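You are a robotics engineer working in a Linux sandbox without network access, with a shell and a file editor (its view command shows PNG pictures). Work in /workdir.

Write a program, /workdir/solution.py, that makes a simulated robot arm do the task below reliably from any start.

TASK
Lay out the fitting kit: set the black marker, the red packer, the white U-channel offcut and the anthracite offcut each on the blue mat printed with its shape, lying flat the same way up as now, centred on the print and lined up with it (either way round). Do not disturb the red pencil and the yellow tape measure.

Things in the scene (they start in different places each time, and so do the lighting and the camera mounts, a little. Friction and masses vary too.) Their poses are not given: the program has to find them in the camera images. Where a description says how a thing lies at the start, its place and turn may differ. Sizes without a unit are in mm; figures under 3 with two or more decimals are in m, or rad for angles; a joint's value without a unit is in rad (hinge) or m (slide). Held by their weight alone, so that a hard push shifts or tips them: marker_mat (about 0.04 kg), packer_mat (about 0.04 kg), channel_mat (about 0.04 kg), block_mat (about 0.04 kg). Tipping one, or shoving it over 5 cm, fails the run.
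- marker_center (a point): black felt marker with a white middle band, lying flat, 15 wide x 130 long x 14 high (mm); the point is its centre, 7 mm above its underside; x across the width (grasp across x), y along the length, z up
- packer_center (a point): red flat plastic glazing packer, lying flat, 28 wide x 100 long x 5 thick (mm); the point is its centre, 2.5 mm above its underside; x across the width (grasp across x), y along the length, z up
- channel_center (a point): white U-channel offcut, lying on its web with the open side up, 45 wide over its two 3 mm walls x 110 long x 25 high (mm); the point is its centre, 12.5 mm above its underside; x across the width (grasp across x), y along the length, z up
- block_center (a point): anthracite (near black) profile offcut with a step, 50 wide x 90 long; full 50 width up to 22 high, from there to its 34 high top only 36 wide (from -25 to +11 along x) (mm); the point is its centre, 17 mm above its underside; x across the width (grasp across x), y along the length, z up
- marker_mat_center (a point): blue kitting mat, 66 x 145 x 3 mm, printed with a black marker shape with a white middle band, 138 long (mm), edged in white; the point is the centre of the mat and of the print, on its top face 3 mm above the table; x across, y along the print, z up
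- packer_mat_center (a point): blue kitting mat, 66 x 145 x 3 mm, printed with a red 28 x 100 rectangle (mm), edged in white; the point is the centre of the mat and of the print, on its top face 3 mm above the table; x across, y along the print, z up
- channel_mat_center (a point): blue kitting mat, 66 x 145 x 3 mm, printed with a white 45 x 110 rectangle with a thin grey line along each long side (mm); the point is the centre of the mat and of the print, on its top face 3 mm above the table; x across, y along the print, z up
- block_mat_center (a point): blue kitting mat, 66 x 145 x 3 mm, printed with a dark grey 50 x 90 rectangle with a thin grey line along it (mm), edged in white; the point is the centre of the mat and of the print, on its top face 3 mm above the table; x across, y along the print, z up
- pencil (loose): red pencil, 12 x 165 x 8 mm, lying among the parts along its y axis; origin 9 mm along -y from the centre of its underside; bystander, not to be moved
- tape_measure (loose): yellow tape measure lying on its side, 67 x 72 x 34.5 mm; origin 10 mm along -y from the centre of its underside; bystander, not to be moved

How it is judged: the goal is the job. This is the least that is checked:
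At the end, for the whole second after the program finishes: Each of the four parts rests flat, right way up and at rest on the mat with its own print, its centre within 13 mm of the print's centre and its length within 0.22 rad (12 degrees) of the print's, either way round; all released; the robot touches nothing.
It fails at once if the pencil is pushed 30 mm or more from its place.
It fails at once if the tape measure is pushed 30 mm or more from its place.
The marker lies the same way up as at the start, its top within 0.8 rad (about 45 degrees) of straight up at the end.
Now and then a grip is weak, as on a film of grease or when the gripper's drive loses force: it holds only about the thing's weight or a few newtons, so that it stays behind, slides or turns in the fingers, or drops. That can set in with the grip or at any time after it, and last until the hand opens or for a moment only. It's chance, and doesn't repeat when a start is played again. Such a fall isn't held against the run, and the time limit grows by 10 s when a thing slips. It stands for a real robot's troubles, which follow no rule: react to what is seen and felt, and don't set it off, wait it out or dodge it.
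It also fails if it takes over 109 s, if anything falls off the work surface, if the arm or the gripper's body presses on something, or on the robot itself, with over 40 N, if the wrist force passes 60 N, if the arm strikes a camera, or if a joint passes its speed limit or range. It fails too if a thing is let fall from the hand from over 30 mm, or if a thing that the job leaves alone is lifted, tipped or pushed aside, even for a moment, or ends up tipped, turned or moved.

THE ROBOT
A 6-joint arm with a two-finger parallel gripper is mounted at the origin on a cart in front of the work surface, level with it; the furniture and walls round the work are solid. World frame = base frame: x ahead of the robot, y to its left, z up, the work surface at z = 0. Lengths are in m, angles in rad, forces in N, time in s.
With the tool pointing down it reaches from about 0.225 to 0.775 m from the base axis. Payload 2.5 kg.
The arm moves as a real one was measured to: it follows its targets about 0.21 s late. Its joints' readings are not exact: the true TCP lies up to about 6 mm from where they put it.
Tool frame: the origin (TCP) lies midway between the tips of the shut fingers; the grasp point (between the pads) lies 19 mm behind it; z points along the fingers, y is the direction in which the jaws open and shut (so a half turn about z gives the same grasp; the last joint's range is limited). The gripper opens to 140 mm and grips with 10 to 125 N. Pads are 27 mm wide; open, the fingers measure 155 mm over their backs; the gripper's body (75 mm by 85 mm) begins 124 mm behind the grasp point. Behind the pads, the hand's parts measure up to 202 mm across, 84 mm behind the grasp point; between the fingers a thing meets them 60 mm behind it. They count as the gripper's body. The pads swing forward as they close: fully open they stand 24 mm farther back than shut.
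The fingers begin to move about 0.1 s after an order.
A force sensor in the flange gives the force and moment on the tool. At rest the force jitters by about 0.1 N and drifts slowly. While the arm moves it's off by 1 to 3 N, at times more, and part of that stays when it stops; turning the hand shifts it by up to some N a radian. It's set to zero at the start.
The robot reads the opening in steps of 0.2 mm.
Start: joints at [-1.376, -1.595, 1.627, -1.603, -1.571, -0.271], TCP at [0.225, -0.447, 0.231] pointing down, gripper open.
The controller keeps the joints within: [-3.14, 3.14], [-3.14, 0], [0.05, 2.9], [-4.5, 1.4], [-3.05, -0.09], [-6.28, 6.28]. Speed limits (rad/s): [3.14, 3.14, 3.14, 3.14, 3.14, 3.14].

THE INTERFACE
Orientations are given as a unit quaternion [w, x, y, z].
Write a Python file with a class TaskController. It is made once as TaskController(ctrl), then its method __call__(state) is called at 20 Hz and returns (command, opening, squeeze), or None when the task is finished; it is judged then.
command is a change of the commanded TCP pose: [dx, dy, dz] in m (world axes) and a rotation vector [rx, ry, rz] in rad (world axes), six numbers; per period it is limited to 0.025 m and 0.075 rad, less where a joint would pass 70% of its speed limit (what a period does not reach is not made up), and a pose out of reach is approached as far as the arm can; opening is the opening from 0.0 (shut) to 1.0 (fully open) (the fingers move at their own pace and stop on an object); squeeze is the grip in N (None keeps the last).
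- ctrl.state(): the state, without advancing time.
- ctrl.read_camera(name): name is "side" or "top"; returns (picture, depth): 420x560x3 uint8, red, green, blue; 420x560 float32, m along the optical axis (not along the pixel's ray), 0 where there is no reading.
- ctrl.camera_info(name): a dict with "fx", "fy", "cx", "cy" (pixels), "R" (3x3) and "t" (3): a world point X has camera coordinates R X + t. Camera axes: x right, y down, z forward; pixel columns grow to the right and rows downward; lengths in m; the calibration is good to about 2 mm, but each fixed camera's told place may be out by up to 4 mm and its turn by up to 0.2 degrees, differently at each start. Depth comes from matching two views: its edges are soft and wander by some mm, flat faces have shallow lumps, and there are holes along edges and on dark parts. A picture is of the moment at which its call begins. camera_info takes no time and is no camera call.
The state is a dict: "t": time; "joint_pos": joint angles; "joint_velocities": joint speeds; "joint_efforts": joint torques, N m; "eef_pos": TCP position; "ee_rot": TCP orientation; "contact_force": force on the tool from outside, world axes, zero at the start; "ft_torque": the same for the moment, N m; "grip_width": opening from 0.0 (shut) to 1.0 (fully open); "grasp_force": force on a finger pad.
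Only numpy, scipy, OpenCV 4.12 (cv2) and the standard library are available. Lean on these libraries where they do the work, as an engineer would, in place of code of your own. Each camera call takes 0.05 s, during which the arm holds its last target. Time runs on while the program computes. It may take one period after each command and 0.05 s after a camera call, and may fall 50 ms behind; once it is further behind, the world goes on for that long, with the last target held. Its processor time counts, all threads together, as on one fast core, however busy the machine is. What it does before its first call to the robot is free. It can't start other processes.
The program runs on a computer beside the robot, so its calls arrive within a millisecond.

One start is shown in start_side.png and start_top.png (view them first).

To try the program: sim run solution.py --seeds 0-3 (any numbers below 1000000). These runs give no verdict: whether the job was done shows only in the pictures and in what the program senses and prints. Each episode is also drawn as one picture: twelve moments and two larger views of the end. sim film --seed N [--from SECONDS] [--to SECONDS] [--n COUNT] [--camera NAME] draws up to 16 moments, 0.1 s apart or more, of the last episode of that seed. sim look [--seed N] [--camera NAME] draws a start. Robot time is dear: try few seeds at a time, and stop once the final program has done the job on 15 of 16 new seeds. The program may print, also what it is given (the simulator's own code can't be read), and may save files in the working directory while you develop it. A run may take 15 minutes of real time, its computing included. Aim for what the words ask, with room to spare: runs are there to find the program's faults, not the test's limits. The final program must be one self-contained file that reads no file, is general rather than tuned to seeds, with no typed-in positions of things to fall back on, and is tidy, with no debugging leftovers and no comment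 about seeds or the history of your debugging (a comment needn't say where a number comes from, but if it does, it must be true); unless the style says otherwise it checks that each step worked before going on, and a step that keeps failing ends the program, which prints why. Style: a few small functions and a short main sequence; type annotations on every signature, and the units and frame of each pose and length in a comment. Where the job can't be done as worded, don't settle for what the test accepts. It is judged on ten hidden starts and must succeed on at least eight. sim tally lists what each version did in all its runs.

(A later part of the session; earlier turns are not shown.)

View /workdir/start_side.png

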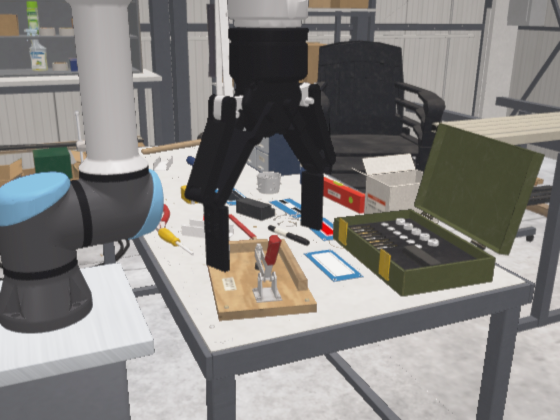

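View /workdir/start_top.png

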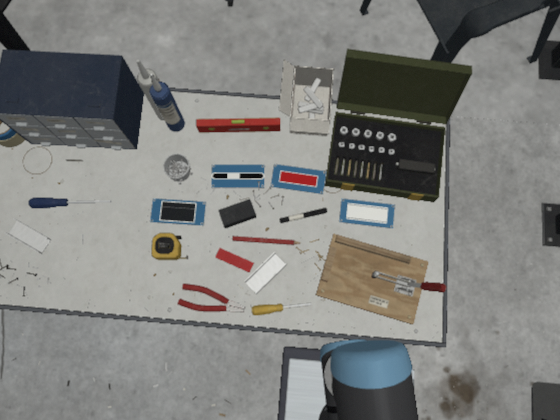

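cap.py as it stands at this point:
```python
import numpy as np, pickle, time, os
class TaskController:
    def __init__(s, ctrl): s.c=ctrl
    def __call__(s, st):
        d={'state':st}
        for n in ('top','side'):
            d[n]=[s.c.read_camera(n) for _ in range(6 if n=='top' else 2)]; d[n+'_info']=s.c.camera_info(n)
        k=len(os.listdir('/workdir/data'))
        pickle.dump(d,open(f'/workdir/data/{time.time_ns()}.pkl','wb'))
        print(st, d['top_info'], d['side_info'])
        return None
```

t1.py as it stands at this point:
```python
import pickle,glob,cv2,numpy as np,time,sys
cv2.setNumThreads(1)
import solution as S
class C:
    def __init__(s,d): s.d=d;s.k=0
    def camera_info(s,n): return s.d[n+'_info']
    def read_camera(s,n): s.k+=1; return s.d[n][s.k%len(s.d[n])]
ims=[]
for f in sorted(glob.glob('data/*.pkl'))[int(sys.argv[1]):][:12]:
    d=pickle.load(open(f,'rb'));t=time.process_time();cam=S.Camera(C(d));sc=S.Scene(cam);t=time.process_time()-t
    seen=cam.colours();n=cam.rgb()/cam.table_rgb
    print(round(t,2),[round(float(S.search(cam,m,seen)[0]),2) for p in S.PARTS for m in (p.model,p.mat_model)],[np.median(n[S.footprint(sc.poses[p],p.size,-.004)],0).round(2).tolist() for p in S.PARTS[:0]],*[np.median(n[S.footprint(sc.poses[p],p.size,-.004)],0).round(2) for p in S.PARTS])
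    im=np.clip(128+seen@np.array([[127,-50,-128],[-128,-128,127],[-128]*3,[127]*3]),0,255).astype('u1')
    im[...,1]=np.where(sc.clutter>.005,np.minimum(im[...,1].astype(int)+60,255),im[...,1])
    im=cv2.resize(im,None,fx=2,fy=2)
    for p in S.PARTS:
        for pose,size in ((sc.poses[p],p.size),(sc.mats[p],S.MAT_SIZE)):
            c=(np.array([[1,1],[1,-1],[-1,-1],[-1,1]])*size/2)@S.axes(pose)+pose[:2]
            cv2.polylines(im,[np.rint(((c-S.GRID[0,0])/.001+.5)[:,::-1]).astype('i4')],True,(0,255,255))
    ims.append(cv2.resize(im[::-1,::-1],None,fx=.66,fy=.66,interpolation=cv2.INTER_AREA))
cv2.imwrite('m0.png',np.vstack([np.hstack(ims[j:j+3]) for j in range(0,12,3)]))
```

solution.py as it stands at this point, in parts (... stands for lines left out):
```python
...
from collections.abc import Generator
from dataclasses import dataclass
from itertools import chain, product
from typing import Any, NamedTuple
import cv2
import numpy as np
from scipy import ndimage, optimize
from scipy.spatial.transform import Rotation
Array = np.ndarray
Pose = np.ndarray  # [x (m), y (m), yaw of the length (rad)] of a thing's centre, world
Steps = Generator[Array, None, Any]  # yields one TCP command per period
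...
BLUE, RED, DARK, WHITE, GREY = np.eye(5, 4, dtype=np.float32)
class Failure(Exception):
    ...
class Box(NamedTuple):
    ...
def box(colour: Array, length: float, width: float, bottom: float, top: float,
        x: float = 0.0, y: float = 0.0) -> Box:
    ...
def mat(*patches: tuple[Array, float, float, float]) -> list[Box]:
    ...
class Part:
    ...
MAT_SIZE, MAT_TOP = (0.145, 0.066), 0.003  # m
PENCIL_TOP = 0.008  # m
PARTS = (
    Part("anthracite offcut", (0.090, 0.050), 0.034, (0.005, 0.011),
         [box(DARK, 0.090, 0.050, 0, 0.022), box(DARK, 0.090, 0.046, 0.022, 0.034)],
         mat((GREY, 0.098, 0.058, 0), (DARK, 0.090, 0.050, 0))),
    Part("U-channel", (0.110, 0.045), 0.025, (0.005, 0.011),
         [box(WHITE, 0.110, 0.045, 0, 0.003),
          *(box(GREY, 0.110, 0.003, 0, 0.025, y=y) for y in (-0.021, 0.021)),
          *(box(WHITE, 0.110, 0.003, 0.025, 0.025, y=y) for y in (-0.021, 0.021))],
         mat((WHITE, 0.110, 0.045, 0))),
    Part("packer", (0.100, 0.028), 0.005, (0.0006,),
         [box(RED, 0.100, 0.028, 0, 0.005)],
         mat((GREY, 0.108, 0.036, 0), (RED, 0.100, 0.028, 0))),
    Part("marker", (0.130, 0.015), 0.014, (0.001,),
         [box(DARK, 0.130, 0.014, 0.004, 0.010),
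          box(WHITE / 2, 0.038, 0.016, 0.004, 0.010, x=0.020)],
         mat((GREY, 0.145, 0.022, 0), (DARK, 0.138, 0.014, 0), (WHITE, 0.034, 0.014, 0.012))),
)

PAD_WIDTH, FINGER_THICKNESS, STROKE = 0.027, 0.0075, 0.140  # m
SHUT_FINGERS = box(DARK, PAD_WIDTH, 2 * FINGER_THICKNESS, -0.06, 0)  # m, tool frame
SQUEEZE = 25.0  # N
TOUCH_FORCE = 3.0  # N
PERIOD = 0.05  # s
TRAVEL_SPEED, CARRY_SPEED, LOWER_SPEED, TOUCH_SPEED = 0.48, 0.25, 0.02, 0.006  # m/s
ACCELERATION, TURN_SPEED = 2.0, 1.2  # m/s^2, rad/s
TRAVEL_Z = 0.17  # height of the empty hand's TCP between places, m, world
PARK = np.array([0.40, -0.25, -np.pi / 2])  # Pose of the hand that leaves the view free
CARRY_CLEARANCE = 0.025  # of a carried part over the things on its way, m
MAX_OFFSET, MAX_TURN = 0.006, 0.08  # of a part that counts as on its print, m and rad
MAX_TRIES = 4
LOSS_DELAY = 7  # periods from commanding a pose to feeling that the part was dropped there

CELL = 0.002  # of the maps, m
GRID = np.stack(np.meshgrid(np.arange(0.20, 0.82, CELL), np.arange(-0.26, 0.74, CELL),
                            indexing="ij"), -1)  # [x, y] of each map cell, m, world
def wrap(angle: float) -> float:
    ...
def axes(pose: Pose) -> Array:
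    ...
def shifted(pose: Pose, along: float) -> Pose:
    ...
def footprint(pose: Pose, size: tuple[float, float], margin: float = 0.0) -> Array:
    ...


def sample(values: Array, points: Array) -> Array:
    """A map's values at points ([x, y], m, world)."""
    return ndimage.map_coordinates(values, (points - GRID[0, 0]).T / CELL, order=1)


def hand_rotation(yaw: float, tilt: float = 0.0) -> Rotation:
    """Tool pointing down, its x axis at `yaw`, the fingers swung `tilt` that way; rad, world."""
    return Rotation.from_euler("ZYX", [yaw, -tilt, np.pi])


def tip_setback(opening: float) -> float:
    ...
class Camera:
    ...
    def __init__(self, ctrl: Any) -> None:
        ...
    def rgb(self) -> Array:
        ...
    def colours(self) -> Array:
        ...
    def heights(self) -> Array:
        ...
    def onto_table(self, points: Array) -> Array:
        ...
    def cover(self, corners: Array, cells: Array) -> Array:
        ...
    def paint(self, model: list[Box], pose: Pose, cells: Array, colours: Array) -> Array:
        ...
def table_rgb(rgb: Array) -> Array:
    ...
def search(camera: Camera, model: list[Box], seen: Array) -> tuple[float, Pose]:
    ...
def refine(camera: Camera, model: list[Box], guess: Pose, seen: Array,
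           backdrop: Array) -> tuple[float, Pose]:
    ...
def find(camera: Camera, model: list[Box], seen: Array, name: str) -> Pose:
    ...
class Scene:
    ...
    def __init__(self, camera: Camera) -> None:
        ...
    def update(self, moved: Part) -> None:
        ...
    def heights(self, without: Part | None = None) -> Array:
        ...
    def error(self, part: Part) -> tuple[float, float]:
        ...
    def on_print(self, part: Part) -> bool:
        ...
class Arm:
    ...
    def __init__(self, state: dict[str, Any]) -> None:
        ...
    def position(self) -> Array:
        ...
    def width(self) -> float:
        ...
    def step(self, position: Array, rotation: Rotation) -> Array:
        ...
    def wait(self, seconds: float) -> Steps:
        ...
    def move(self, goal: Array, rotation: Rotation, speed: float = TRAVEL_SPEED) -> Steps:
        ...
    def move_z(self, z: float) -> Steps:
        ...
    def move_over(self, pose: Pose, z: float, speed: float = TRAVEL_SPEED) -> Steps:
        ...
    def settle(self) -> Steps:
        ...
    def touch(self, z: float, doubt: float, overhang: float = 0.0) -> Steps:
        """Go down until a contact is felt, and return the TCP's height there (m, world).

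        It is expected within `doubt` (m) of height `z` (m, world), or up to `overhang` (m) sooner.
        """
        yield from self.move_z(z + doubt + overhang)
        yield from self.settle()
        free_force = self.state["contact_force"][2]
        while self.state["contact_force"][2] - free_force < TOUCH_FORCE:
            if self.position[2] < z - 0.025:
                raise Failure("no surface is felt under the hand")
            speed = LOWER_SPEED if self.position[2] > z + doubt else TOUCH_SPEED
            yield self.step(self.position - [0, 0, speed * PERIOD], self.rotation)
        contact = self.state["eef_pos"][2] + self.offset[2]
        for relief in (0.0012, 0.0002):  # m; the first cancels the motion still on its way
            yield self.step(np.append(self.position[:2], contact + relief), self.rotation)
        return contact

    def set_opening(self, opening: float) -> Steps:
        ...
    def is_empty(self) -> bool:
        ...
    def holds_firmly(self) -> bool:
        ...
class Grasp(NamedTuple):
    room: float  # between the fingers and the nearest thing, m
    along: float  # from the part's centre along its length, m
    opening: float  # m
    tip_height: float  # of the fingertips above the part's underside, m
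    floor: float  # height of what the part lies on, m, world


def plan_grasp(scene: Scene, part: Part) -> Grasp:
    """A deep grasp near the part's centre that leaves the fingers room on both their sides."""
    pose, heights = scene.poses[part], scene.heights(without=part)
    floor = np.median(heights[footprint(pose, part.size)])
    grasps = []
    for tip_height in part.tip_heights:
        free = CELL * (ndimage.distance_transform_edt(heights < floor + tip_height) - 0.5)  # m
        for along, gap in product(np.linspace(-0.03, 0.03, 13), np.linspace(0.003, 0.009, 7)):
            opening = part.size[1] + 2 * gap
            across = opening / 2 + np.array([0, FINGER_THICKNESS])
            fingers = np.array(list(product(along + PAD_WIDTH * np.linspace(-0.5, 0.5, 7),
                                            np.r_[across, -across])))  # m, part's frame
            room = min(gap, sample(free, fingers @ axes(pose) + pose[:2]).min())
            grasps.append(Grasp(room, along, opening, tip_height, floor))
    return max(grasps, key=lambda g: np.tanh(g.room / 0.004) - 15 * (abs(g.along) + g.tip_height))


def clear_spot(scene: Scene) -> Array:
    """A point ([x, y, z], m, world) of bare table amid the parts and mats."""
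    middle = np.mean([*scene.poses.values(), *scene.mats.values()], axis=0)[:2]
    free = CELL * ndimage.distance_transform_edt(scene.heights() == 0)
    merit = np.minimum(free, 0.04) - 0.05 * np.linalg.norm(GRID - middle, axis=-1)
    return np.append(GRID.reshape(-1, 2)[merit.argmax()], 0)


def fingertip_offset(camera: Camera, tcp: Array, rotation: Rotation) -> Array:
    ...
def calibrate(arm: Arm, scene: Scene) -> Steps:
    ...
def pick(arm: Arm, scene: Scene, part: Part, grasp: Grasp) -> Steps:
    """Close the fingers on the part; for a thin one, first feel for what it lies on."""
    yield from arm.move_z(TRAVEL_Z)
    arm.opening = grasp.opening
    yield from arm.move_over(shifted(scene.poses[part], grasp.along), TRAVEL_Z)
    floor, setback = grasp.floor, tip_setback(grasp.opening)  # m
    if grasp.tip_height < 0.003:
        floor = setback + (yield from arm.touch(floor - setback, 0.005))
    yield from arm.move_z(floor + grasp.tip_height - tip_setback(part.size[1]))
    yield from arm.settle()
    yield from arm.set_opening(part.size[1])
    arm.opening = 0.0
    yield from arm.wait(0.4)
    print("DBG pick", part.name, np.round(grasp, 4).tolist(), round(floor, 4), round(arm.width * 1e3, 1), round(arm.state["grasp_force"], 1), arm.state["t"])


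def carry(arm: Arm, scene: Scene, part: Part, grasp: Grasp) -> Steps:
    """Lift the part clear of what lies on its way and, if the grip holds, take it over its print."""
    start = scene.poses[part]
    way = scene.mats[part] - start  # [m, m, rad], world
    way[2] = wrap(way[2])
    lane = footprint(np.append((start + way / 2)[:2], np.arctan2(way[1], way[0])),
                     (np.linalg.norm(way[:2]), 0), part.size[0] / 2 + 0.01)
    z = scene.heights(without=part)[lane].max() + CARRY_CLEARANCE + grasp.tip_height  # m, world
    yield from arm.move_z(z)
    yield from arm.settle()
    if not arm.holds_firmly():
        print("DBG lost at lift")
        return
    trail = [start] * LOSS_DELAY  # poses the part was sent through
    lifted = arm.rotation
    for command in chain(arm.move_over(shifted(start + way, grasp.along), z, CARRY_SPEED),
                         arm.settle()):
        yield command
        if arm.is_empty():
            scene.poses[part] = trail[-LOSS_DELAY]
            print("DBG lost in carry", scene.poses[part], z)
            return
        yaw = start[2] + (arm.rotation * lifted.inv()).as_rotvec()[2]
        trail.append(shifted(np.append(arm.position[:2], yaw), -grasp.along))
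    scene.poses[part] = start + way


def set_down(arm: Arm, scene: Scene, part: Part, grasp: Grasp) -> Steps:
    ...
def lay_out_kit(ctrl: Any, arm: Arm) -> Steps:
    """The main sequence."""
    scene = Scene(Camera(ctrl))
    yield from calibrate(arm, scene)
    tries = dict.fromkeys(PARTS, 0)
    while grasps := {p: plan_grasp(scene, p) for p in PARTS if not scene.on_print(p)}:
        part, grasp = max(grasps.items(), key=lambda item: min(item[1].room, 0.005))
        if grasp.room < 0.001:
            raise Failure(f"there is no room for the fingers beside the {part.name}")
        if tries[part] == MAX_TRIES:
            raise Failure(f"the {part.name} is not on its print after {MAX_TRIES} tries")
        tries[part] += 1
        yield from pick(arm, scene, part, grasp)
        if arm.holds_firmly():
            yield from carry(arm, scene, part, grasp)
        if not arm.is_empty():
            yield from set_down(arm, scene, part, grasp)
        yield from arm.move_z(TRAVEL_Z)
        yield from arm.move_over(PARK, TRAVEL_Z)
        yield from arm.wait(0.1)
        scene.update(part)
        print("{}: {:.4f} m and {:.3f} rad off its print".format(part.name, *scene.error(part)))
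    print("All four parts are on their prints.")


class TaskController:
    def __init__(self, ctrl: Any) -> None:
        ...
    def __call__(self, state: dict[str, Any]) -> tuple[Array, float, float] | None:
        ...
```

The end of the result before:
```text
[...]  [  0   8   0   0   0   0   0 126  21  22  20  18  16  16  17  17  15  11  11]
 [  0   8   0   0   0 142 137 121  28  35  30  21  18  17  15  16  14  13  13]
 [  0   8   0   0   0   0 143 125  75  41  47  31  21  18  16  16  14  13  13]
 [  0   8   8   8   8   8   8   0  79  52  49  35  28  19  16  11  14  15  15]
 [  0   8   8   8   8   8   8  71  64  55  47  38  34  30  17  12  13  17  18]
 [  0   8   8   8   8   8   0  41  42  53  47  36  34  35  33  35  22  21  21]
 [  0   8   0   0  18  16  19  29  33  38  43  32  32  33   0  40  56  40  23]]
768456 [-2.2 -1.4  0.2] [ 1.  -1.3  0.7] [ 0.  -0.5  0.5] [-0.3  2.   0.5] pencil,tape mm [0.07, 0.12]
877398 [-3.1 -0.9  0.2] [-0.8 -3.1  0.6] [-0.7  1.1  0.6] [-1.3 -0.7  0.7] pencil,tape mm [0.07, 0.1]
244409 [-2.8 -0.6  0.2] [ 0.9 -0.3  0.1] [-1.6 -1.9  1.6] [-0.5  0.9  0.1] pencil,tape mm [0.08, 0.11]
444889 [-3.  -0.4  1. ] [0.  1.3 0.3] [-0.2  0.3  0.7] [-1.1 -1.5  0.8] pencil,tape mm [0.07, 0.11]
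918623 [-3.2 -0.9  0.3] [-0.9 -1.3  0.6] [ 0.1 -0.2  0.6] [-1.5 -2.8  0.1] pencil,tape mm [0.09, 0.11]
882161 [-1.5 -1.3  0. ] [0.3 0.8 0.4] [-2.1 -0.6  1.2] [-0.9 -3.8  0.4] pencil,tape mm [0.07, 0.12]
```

```bash
cd /workdir; python3 - <<'E'
s=open('solution.py').read()
def rep(a,b):
    global s
    assert s.count(a)==1,a
    s=s.replace(a,b)
rep("SQUEEZE = 25.0","KNUCKLE_HEIGHT, KNUCKLE_BULGE = 0.06, 0.04  # above the fingertips and beyond the pads, m\nSQUEEZE = 25.0")
rep("MAX_OFFSET, MAX_TURN = 0.006, 0.08","MAX_OFFSET, MAX_TURN = 0.007, 0.1")
rep("        yield from self.move_z(z + doubt + overhang)\n","        yield from self.move_z(min(self.position[2], z + doubt + overhang))\n")
a=s.index("def plan_grasp(");b=s.index("def clear_spot(")
s=s[:a]+'''def hand_room(free: Array, pose: Pose, inner: float, outer: float) -> float:
    """Least of a clearance map (m) under both fingers, `inner` to `outer` (m) across from a pose."""
    outline = product(PAD_WIDTH * np.linspace(-0.5, 0.5, 7), (-outer, -inner, inner, outer))
    return sample(free, np.array(list(outline)) @ axes(pose) + pose[:2]).min()


def plan_grasp(scene: Scene, part: Part) -> Grasp:
    """A deep, central grasp with room for the fingers here and for the knuckles at the mat."""
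    pose, heights, half_width = scene.poses[part], scene.heights(without=part), part.size[1] / 2
    floor = np.median(heights[footprint(pose, part.size)])  # m, world
    from_tall = clearance(heights > KNUCKLE_HEIGHT)
    merits = {}
    for tip_height in part.tip_heights:
        free = clearance(heights > floor + tip_height)
        for along, gap in product(np.linspace(-0.03, 0.03, 13), np.linspace(0.003, 0.009, 7)):  # m
            inner = half_width + gap
            room = min(gap, hand_room(free, shifted(pose, along), inner, inner + FINGER_THICKNESS))
            knuckle_room = hand_room(from_tall, shifted(scene.mats[part], along),
                                     half_width, half_width + KNUCKLE_BULGE)
            merits[Grasp(room, along, 2 * inner, tip_height, floor)] = (
                np.tanh(room / 0.004) + 0.5 * np.tanh(knuckle_room / 0.004)
                - 15 * (abs(along) + tip_height))
    return max(merits, key=merits.get)


def sweep_height(scene: Scene, part: Part, start: Pose, goal: Pose) -> float:
    """The height (m, world) that the held part must clear between two poses."""
    heights = scene.heights(without=part)
    poses = np.linspace(start, goal, 25)
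    under_part, under_knuckles = (
        heights[np.any([footprint(pose, size, 0.015) for pose in poses], axis=0)].max()
        for size in (part.size, (part.size[0], part.size[1] + 2 * KNUCKLE_BULGE)))
    return max(under_part, under_knuckles - KNUCKLE_HEIGHT)


'''+s[b:]
rep("    free = CELL * ndimage.distance_transform_edt(scene.heights() == 0)\n","    free = clearance(scene.heights() > 0)\n")
rep('''def hand_rotation(''','''def clearance(occupied: Array) -> Array:
    """Map of the distance (m) to the nearest occupied cell."""
    return CELL * (ndimage.distance_transform_edt(~occupied) - 0.5)


def hand_rotation(''')
rep('''grasp.along), TRAVEL_Z)
''','''grasp.along), TRAVEL_Z)
    yield from arm.settle()
''')
rep('''    yield from arm.set_opening(part.size[1])
    arm.opening = 0.0
    yield from arm.wait(0.4)
    print("DBG pick", part.name, np.round(grasp, 4).tolist(), round(floor, 4), round(arm.width * 1e3, 1), round(arm.state["grasp_force"], 1), arm.state["t"])
''','''    for _ in range(2):
        yield from arm.set_opening(part.size[1])
        arm.opening = 0.0
        yield from arm.wait(0.4)
        print("DBG pick", part.name, np.round(grasp, 4).tolist(), round(floor, 4), round(arm.width * 1e3, 1), round(arm.state["grasp_force"], 1), arm.state["t"])
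        if arm.holds_firmly():
            return True
        print(f"{part.name}: no firm grip")
        yield from arm.set_opening(grasp.opening)
    return False
''')
rep('"""Close the fingers on the part; for a thin one, first feel for what it lies on."""','"""Grip the part, first feeling for the floor if it is thin; returns whether the grip is firm."""')
a=s.index("    start = scene.poses[part]\n");b=s.index("    yield from arm.move_z(z)\n")
s=s[:a]+'''    start, goal = scene.poses[part], scene.mats[part].copy()
    goal[2] = start[2] + wrap(goal[2] - start[2])
    z = sweep_height(scene, part, start, goal) + CARRY_CLEARANCE + grasp.tip_height  # m, world
'''+s[b:]
rep('''shifted(start + way, grasp.along), z, CARRY_SPEED),
                         arm.settle()):''','''shifted(goal, grasp.along), z, CARRY_SPEED), arm.settle()):''')
rep("scene.poses[part] = start + way","scene.poses[part] = goal")
rep('print("DBG lost at lift")','print(f"{part.name}: slipped while being lifted")')
rep('print("DBG lost in carry", scene.poses[part], z)','print(f"{part.name}: dropped on the way")')
rep('''        yield from pick(arm, scene, part, grasp)
        if arm.holds_firmly():
            yield from carry(arm, scene, part, grasp)
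        if not arm.is_empty():
            yield from set_down(arm, scene, part, grasp)
''','''        if (yield from pick(arm, scene, part, grasp)):
            yield from carry(arm, scene, part, grasp)
            if not arm.is_empty():
                yield from set_down(arm, scene, part, grasp)
''')
open('solution.py','w').write(s)
E
sim run cap.py --seeds 20-43 | grep -c ': ran'
cat >> t1.py <<'E'
E
sed -i 's/,\[np.median(n\[S.footprint.*$/,"room",[(round(float(g.room)*1e3,1),round(float(g.along)*1e3)) for g in [S.plan_grasp(sc,p) for p in S.PARTS]],"far",max(sc.mats.values(),key=lambda m:m[0])[:2].round(3),"spot",S.clear_spot(sc)[:2].round(2),S.sample(S.clearance(sc.heights()>0),S.clear_spot(sc)[None,:2]).round(3))/' t1.py
OMP_NUM_THREADS=1 python3 t1.py 12; cp m0.png m1.png; OMP_NUM_THREADS=1 python3 t1.py 24
```

View /workdir/m1.png

View /workdir/m0.png

```text
24
2.33 [0.06, 0.11, 0.08, 0.23, 0.11, 0.12, 0.23, 0.18] room [(9.0, 0), (9.0, 0), (9.0, 0), (9.0, 0)] far [0.631 0.174] spot [0.55 0.22] [0.039]
2.24 [0.04, 0.23, 0.07, 0.2, 0.07, 0.09, 0.13, 0.13] room [(9.0, 0), (6.2, -10), (9.0, 0), (9.0, 0)] far [0.635 0.162] spot [0.54 0.29] [0.04]
2.37 [0.08, 0.22, 0.18, 0.12, 0.09, 0.13, 0.3, 0.17] room [(9.0, 0), (9.0, 0), (9.0, 0), (3.1, -10)] far [0.63  0.174] spot [0.48 0.14] [0.041]
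2.29 [0.04, 0.08, 0.13, 0.15, 0.07, 0.08, 0.26, 0.08] room [(9.0, 0), (9.0, 0), (9.0, 0), (9.0, 0)] far [0.623 0.186] spot [0.51 0.21] [0.04]
2.32 [0.05, 0.12, 0.15, 0.12, 0.12, 0.1, 0.1, 0.14] room [(9.0, 0), (9.0, 0), (9.0, 0), (9.0, 0)] far [0.619 0.177] spot [0.44 0.14] [0.039]
2.35 [0.06, 0.12, 0.14, 0.15, 0.11, 0.08, 0.31, 0.17] room [(9.0, 0), (9.0, 0), (9.0, 0), (9.0, 0)] far [0.631 0.172] spot [0.46 0.16] [0.04]
2.32 [0.07, 0.11, 0.1, 0.11, 0.06, 0.13, 0.17, 0.19] room [(9.0, 0), (9.0, 0), (9.0, 0), (9.0, 0)] far [0.637 0.172] spot [0.49 0.16] [0.041]
2.28 [0.05, 0.11, 0.11, 0.16, 0.06, 0.05, 0.11, 0.16] room [(9.0, 0), (9.0, 0), (9.0, 0), (9.0, 0)] far [0.627 0.186] spot [0.55 0.21] [0.039]
2.23 [0.02, 0.06, 0.13, 0.13, 0.12, 0.1, 0.28, 0.13] room [(8.2, 0), (9.0, 0), (9.0, 0), (9.0, 0)] far [0.628 0.192] spot [0.46 0.14] [0.04]
2.33 [0.04, 0.09, 0.14, 0.16, 0.1, 0.13, 0.2, 0.1] room [(9.0, 0), (9.0, 0), (9.0, 0), (9.0, 0)] far [0.639 0.192] spot [0.5  0.24] [0.04]
2.3 [0.05, 0.12, 0.1, 0.22, 0.1, 0.11, 0.21, 0.09] room [(9.0, 0), (9.0, 0), (9.0, 0), (9.0, 0)] far [0.636 0.202] spot [0.54 0.26] [0.04]
2.22 [0.05, 0.16, 0.26, 0.08, 0.08, 0.06, 0.26, 0.18] room [(9.0, 0), (9.0, 0), (9.0, 0), (9.0, 0)] far [0.63  0.335] spot [0.45 0.13] [0.04]
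2.33 [0.04, 0.1, 0.2, 0.19, 0.1, 0.12, 0.12, 0.18] room [(9.0, 0), (9.0, 0), (9.0, 0), (9.0, 0)] far [0.63  0.177] spot [0.55 0.22] [0.04]
2.16 [0.06, 0.1, 0.16, 0.29, 0.09, 0.16, 0.2, 0.17] room [(9.0, 0), (9.0, 0), (9.0, 0), (9.0, 0)] far [0.634 0.166] spot [0.4  0.29] [0.04]
2.1 [0.07, 0.2, 0.16, 0.08, 0.12, 0.13, 0.2, 0.1] room [(9.0, 0), (9.0, 0), (9.0, 0), (9.0, 0)] far [0.636 0.165] spot [0.46 0.16] [0.04]
2.08 [0.08, 0.14, 0.11, 0.11, 0.12, 0.1, 0.24, 0.17] room [(9.0, 0), (8.2, 0), (9.0, 0), (9.0, 0)] far [0.622 0.328] spot [0.5  0.19] [0.039]
2.12 [0.05, 0.11, 0.09, 0.12, 0.1, 0.1, 0.28, 0.2] room [(9.0, 0), (9.0, 0), (9.0, 0), (9.0, 0)] far [0.626 0.332] spot [0.44 0.17] [0.04]
2.04 [0.05, 0.12, 0.11, 0.09, 0.09, 0.08, 0.11, 0.24] room [(9.0, 0), (9.0, 0), (9.0, 0), (9.0, 0)] far [0.662 0.231] spot [0.45 0.26] [0.039]
2.15 [0.03, 0.18, 0.1, 0.12, 0.11, 0.15, 0.23, 0.13] room [(9.0, 0), (9.0, 0), (9.0, 0), (9.0, 0)] far [0.629 0.176] spot [0.51 0.2 ] [0.039]
2.08 [0.07, 0.16, 0.15, 0.06, 0.08, 0.11, 0.13, 0.21] room [(9.0, 0), (9.0, 0), (9.0, 0), (9.0, 0)] far [0.627 0.178] spot [0.5  0.23] [0.041]
2.13 [0.04, 0.09, 0.07, 0.26, 0.1, 0.07, 0.35, 0.13] room [(9.0, 0), (9.0, 0), (9.0, 0), (1.8, -25)] far [0.634 0.168] spot [0.52 0.23] [0.044]
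2.11 [0.08, 0.08, 0.16, 0.15, 0.12, 0.07, 0.25, 0.16] room [(9.0, 0), (9.0, 0), (9.0, 0), (9.0, 0)] far [0.619 0.175] spot [0.47 0.37] [0.04]
1.99 [0.08, 0.13, 0.1, 0.08, 0.12, 0.07, 0.14, 0.16] room [(9.0, 0), (9.0, 0), (9.0, 0), (9.0, 0)] far [0.629 0.181] spot [0.55 0.23] [0.037]
1.97 [0.06, 0.13, 0.07, 0.15, 0.08, 0.08, 0.17, 0.09] room [(9.0, 0), (9.0, 0), (9.0, 0), (9.0, 0)] far [0.622 0.183] spot [0.4  0.28] [0.041]
```

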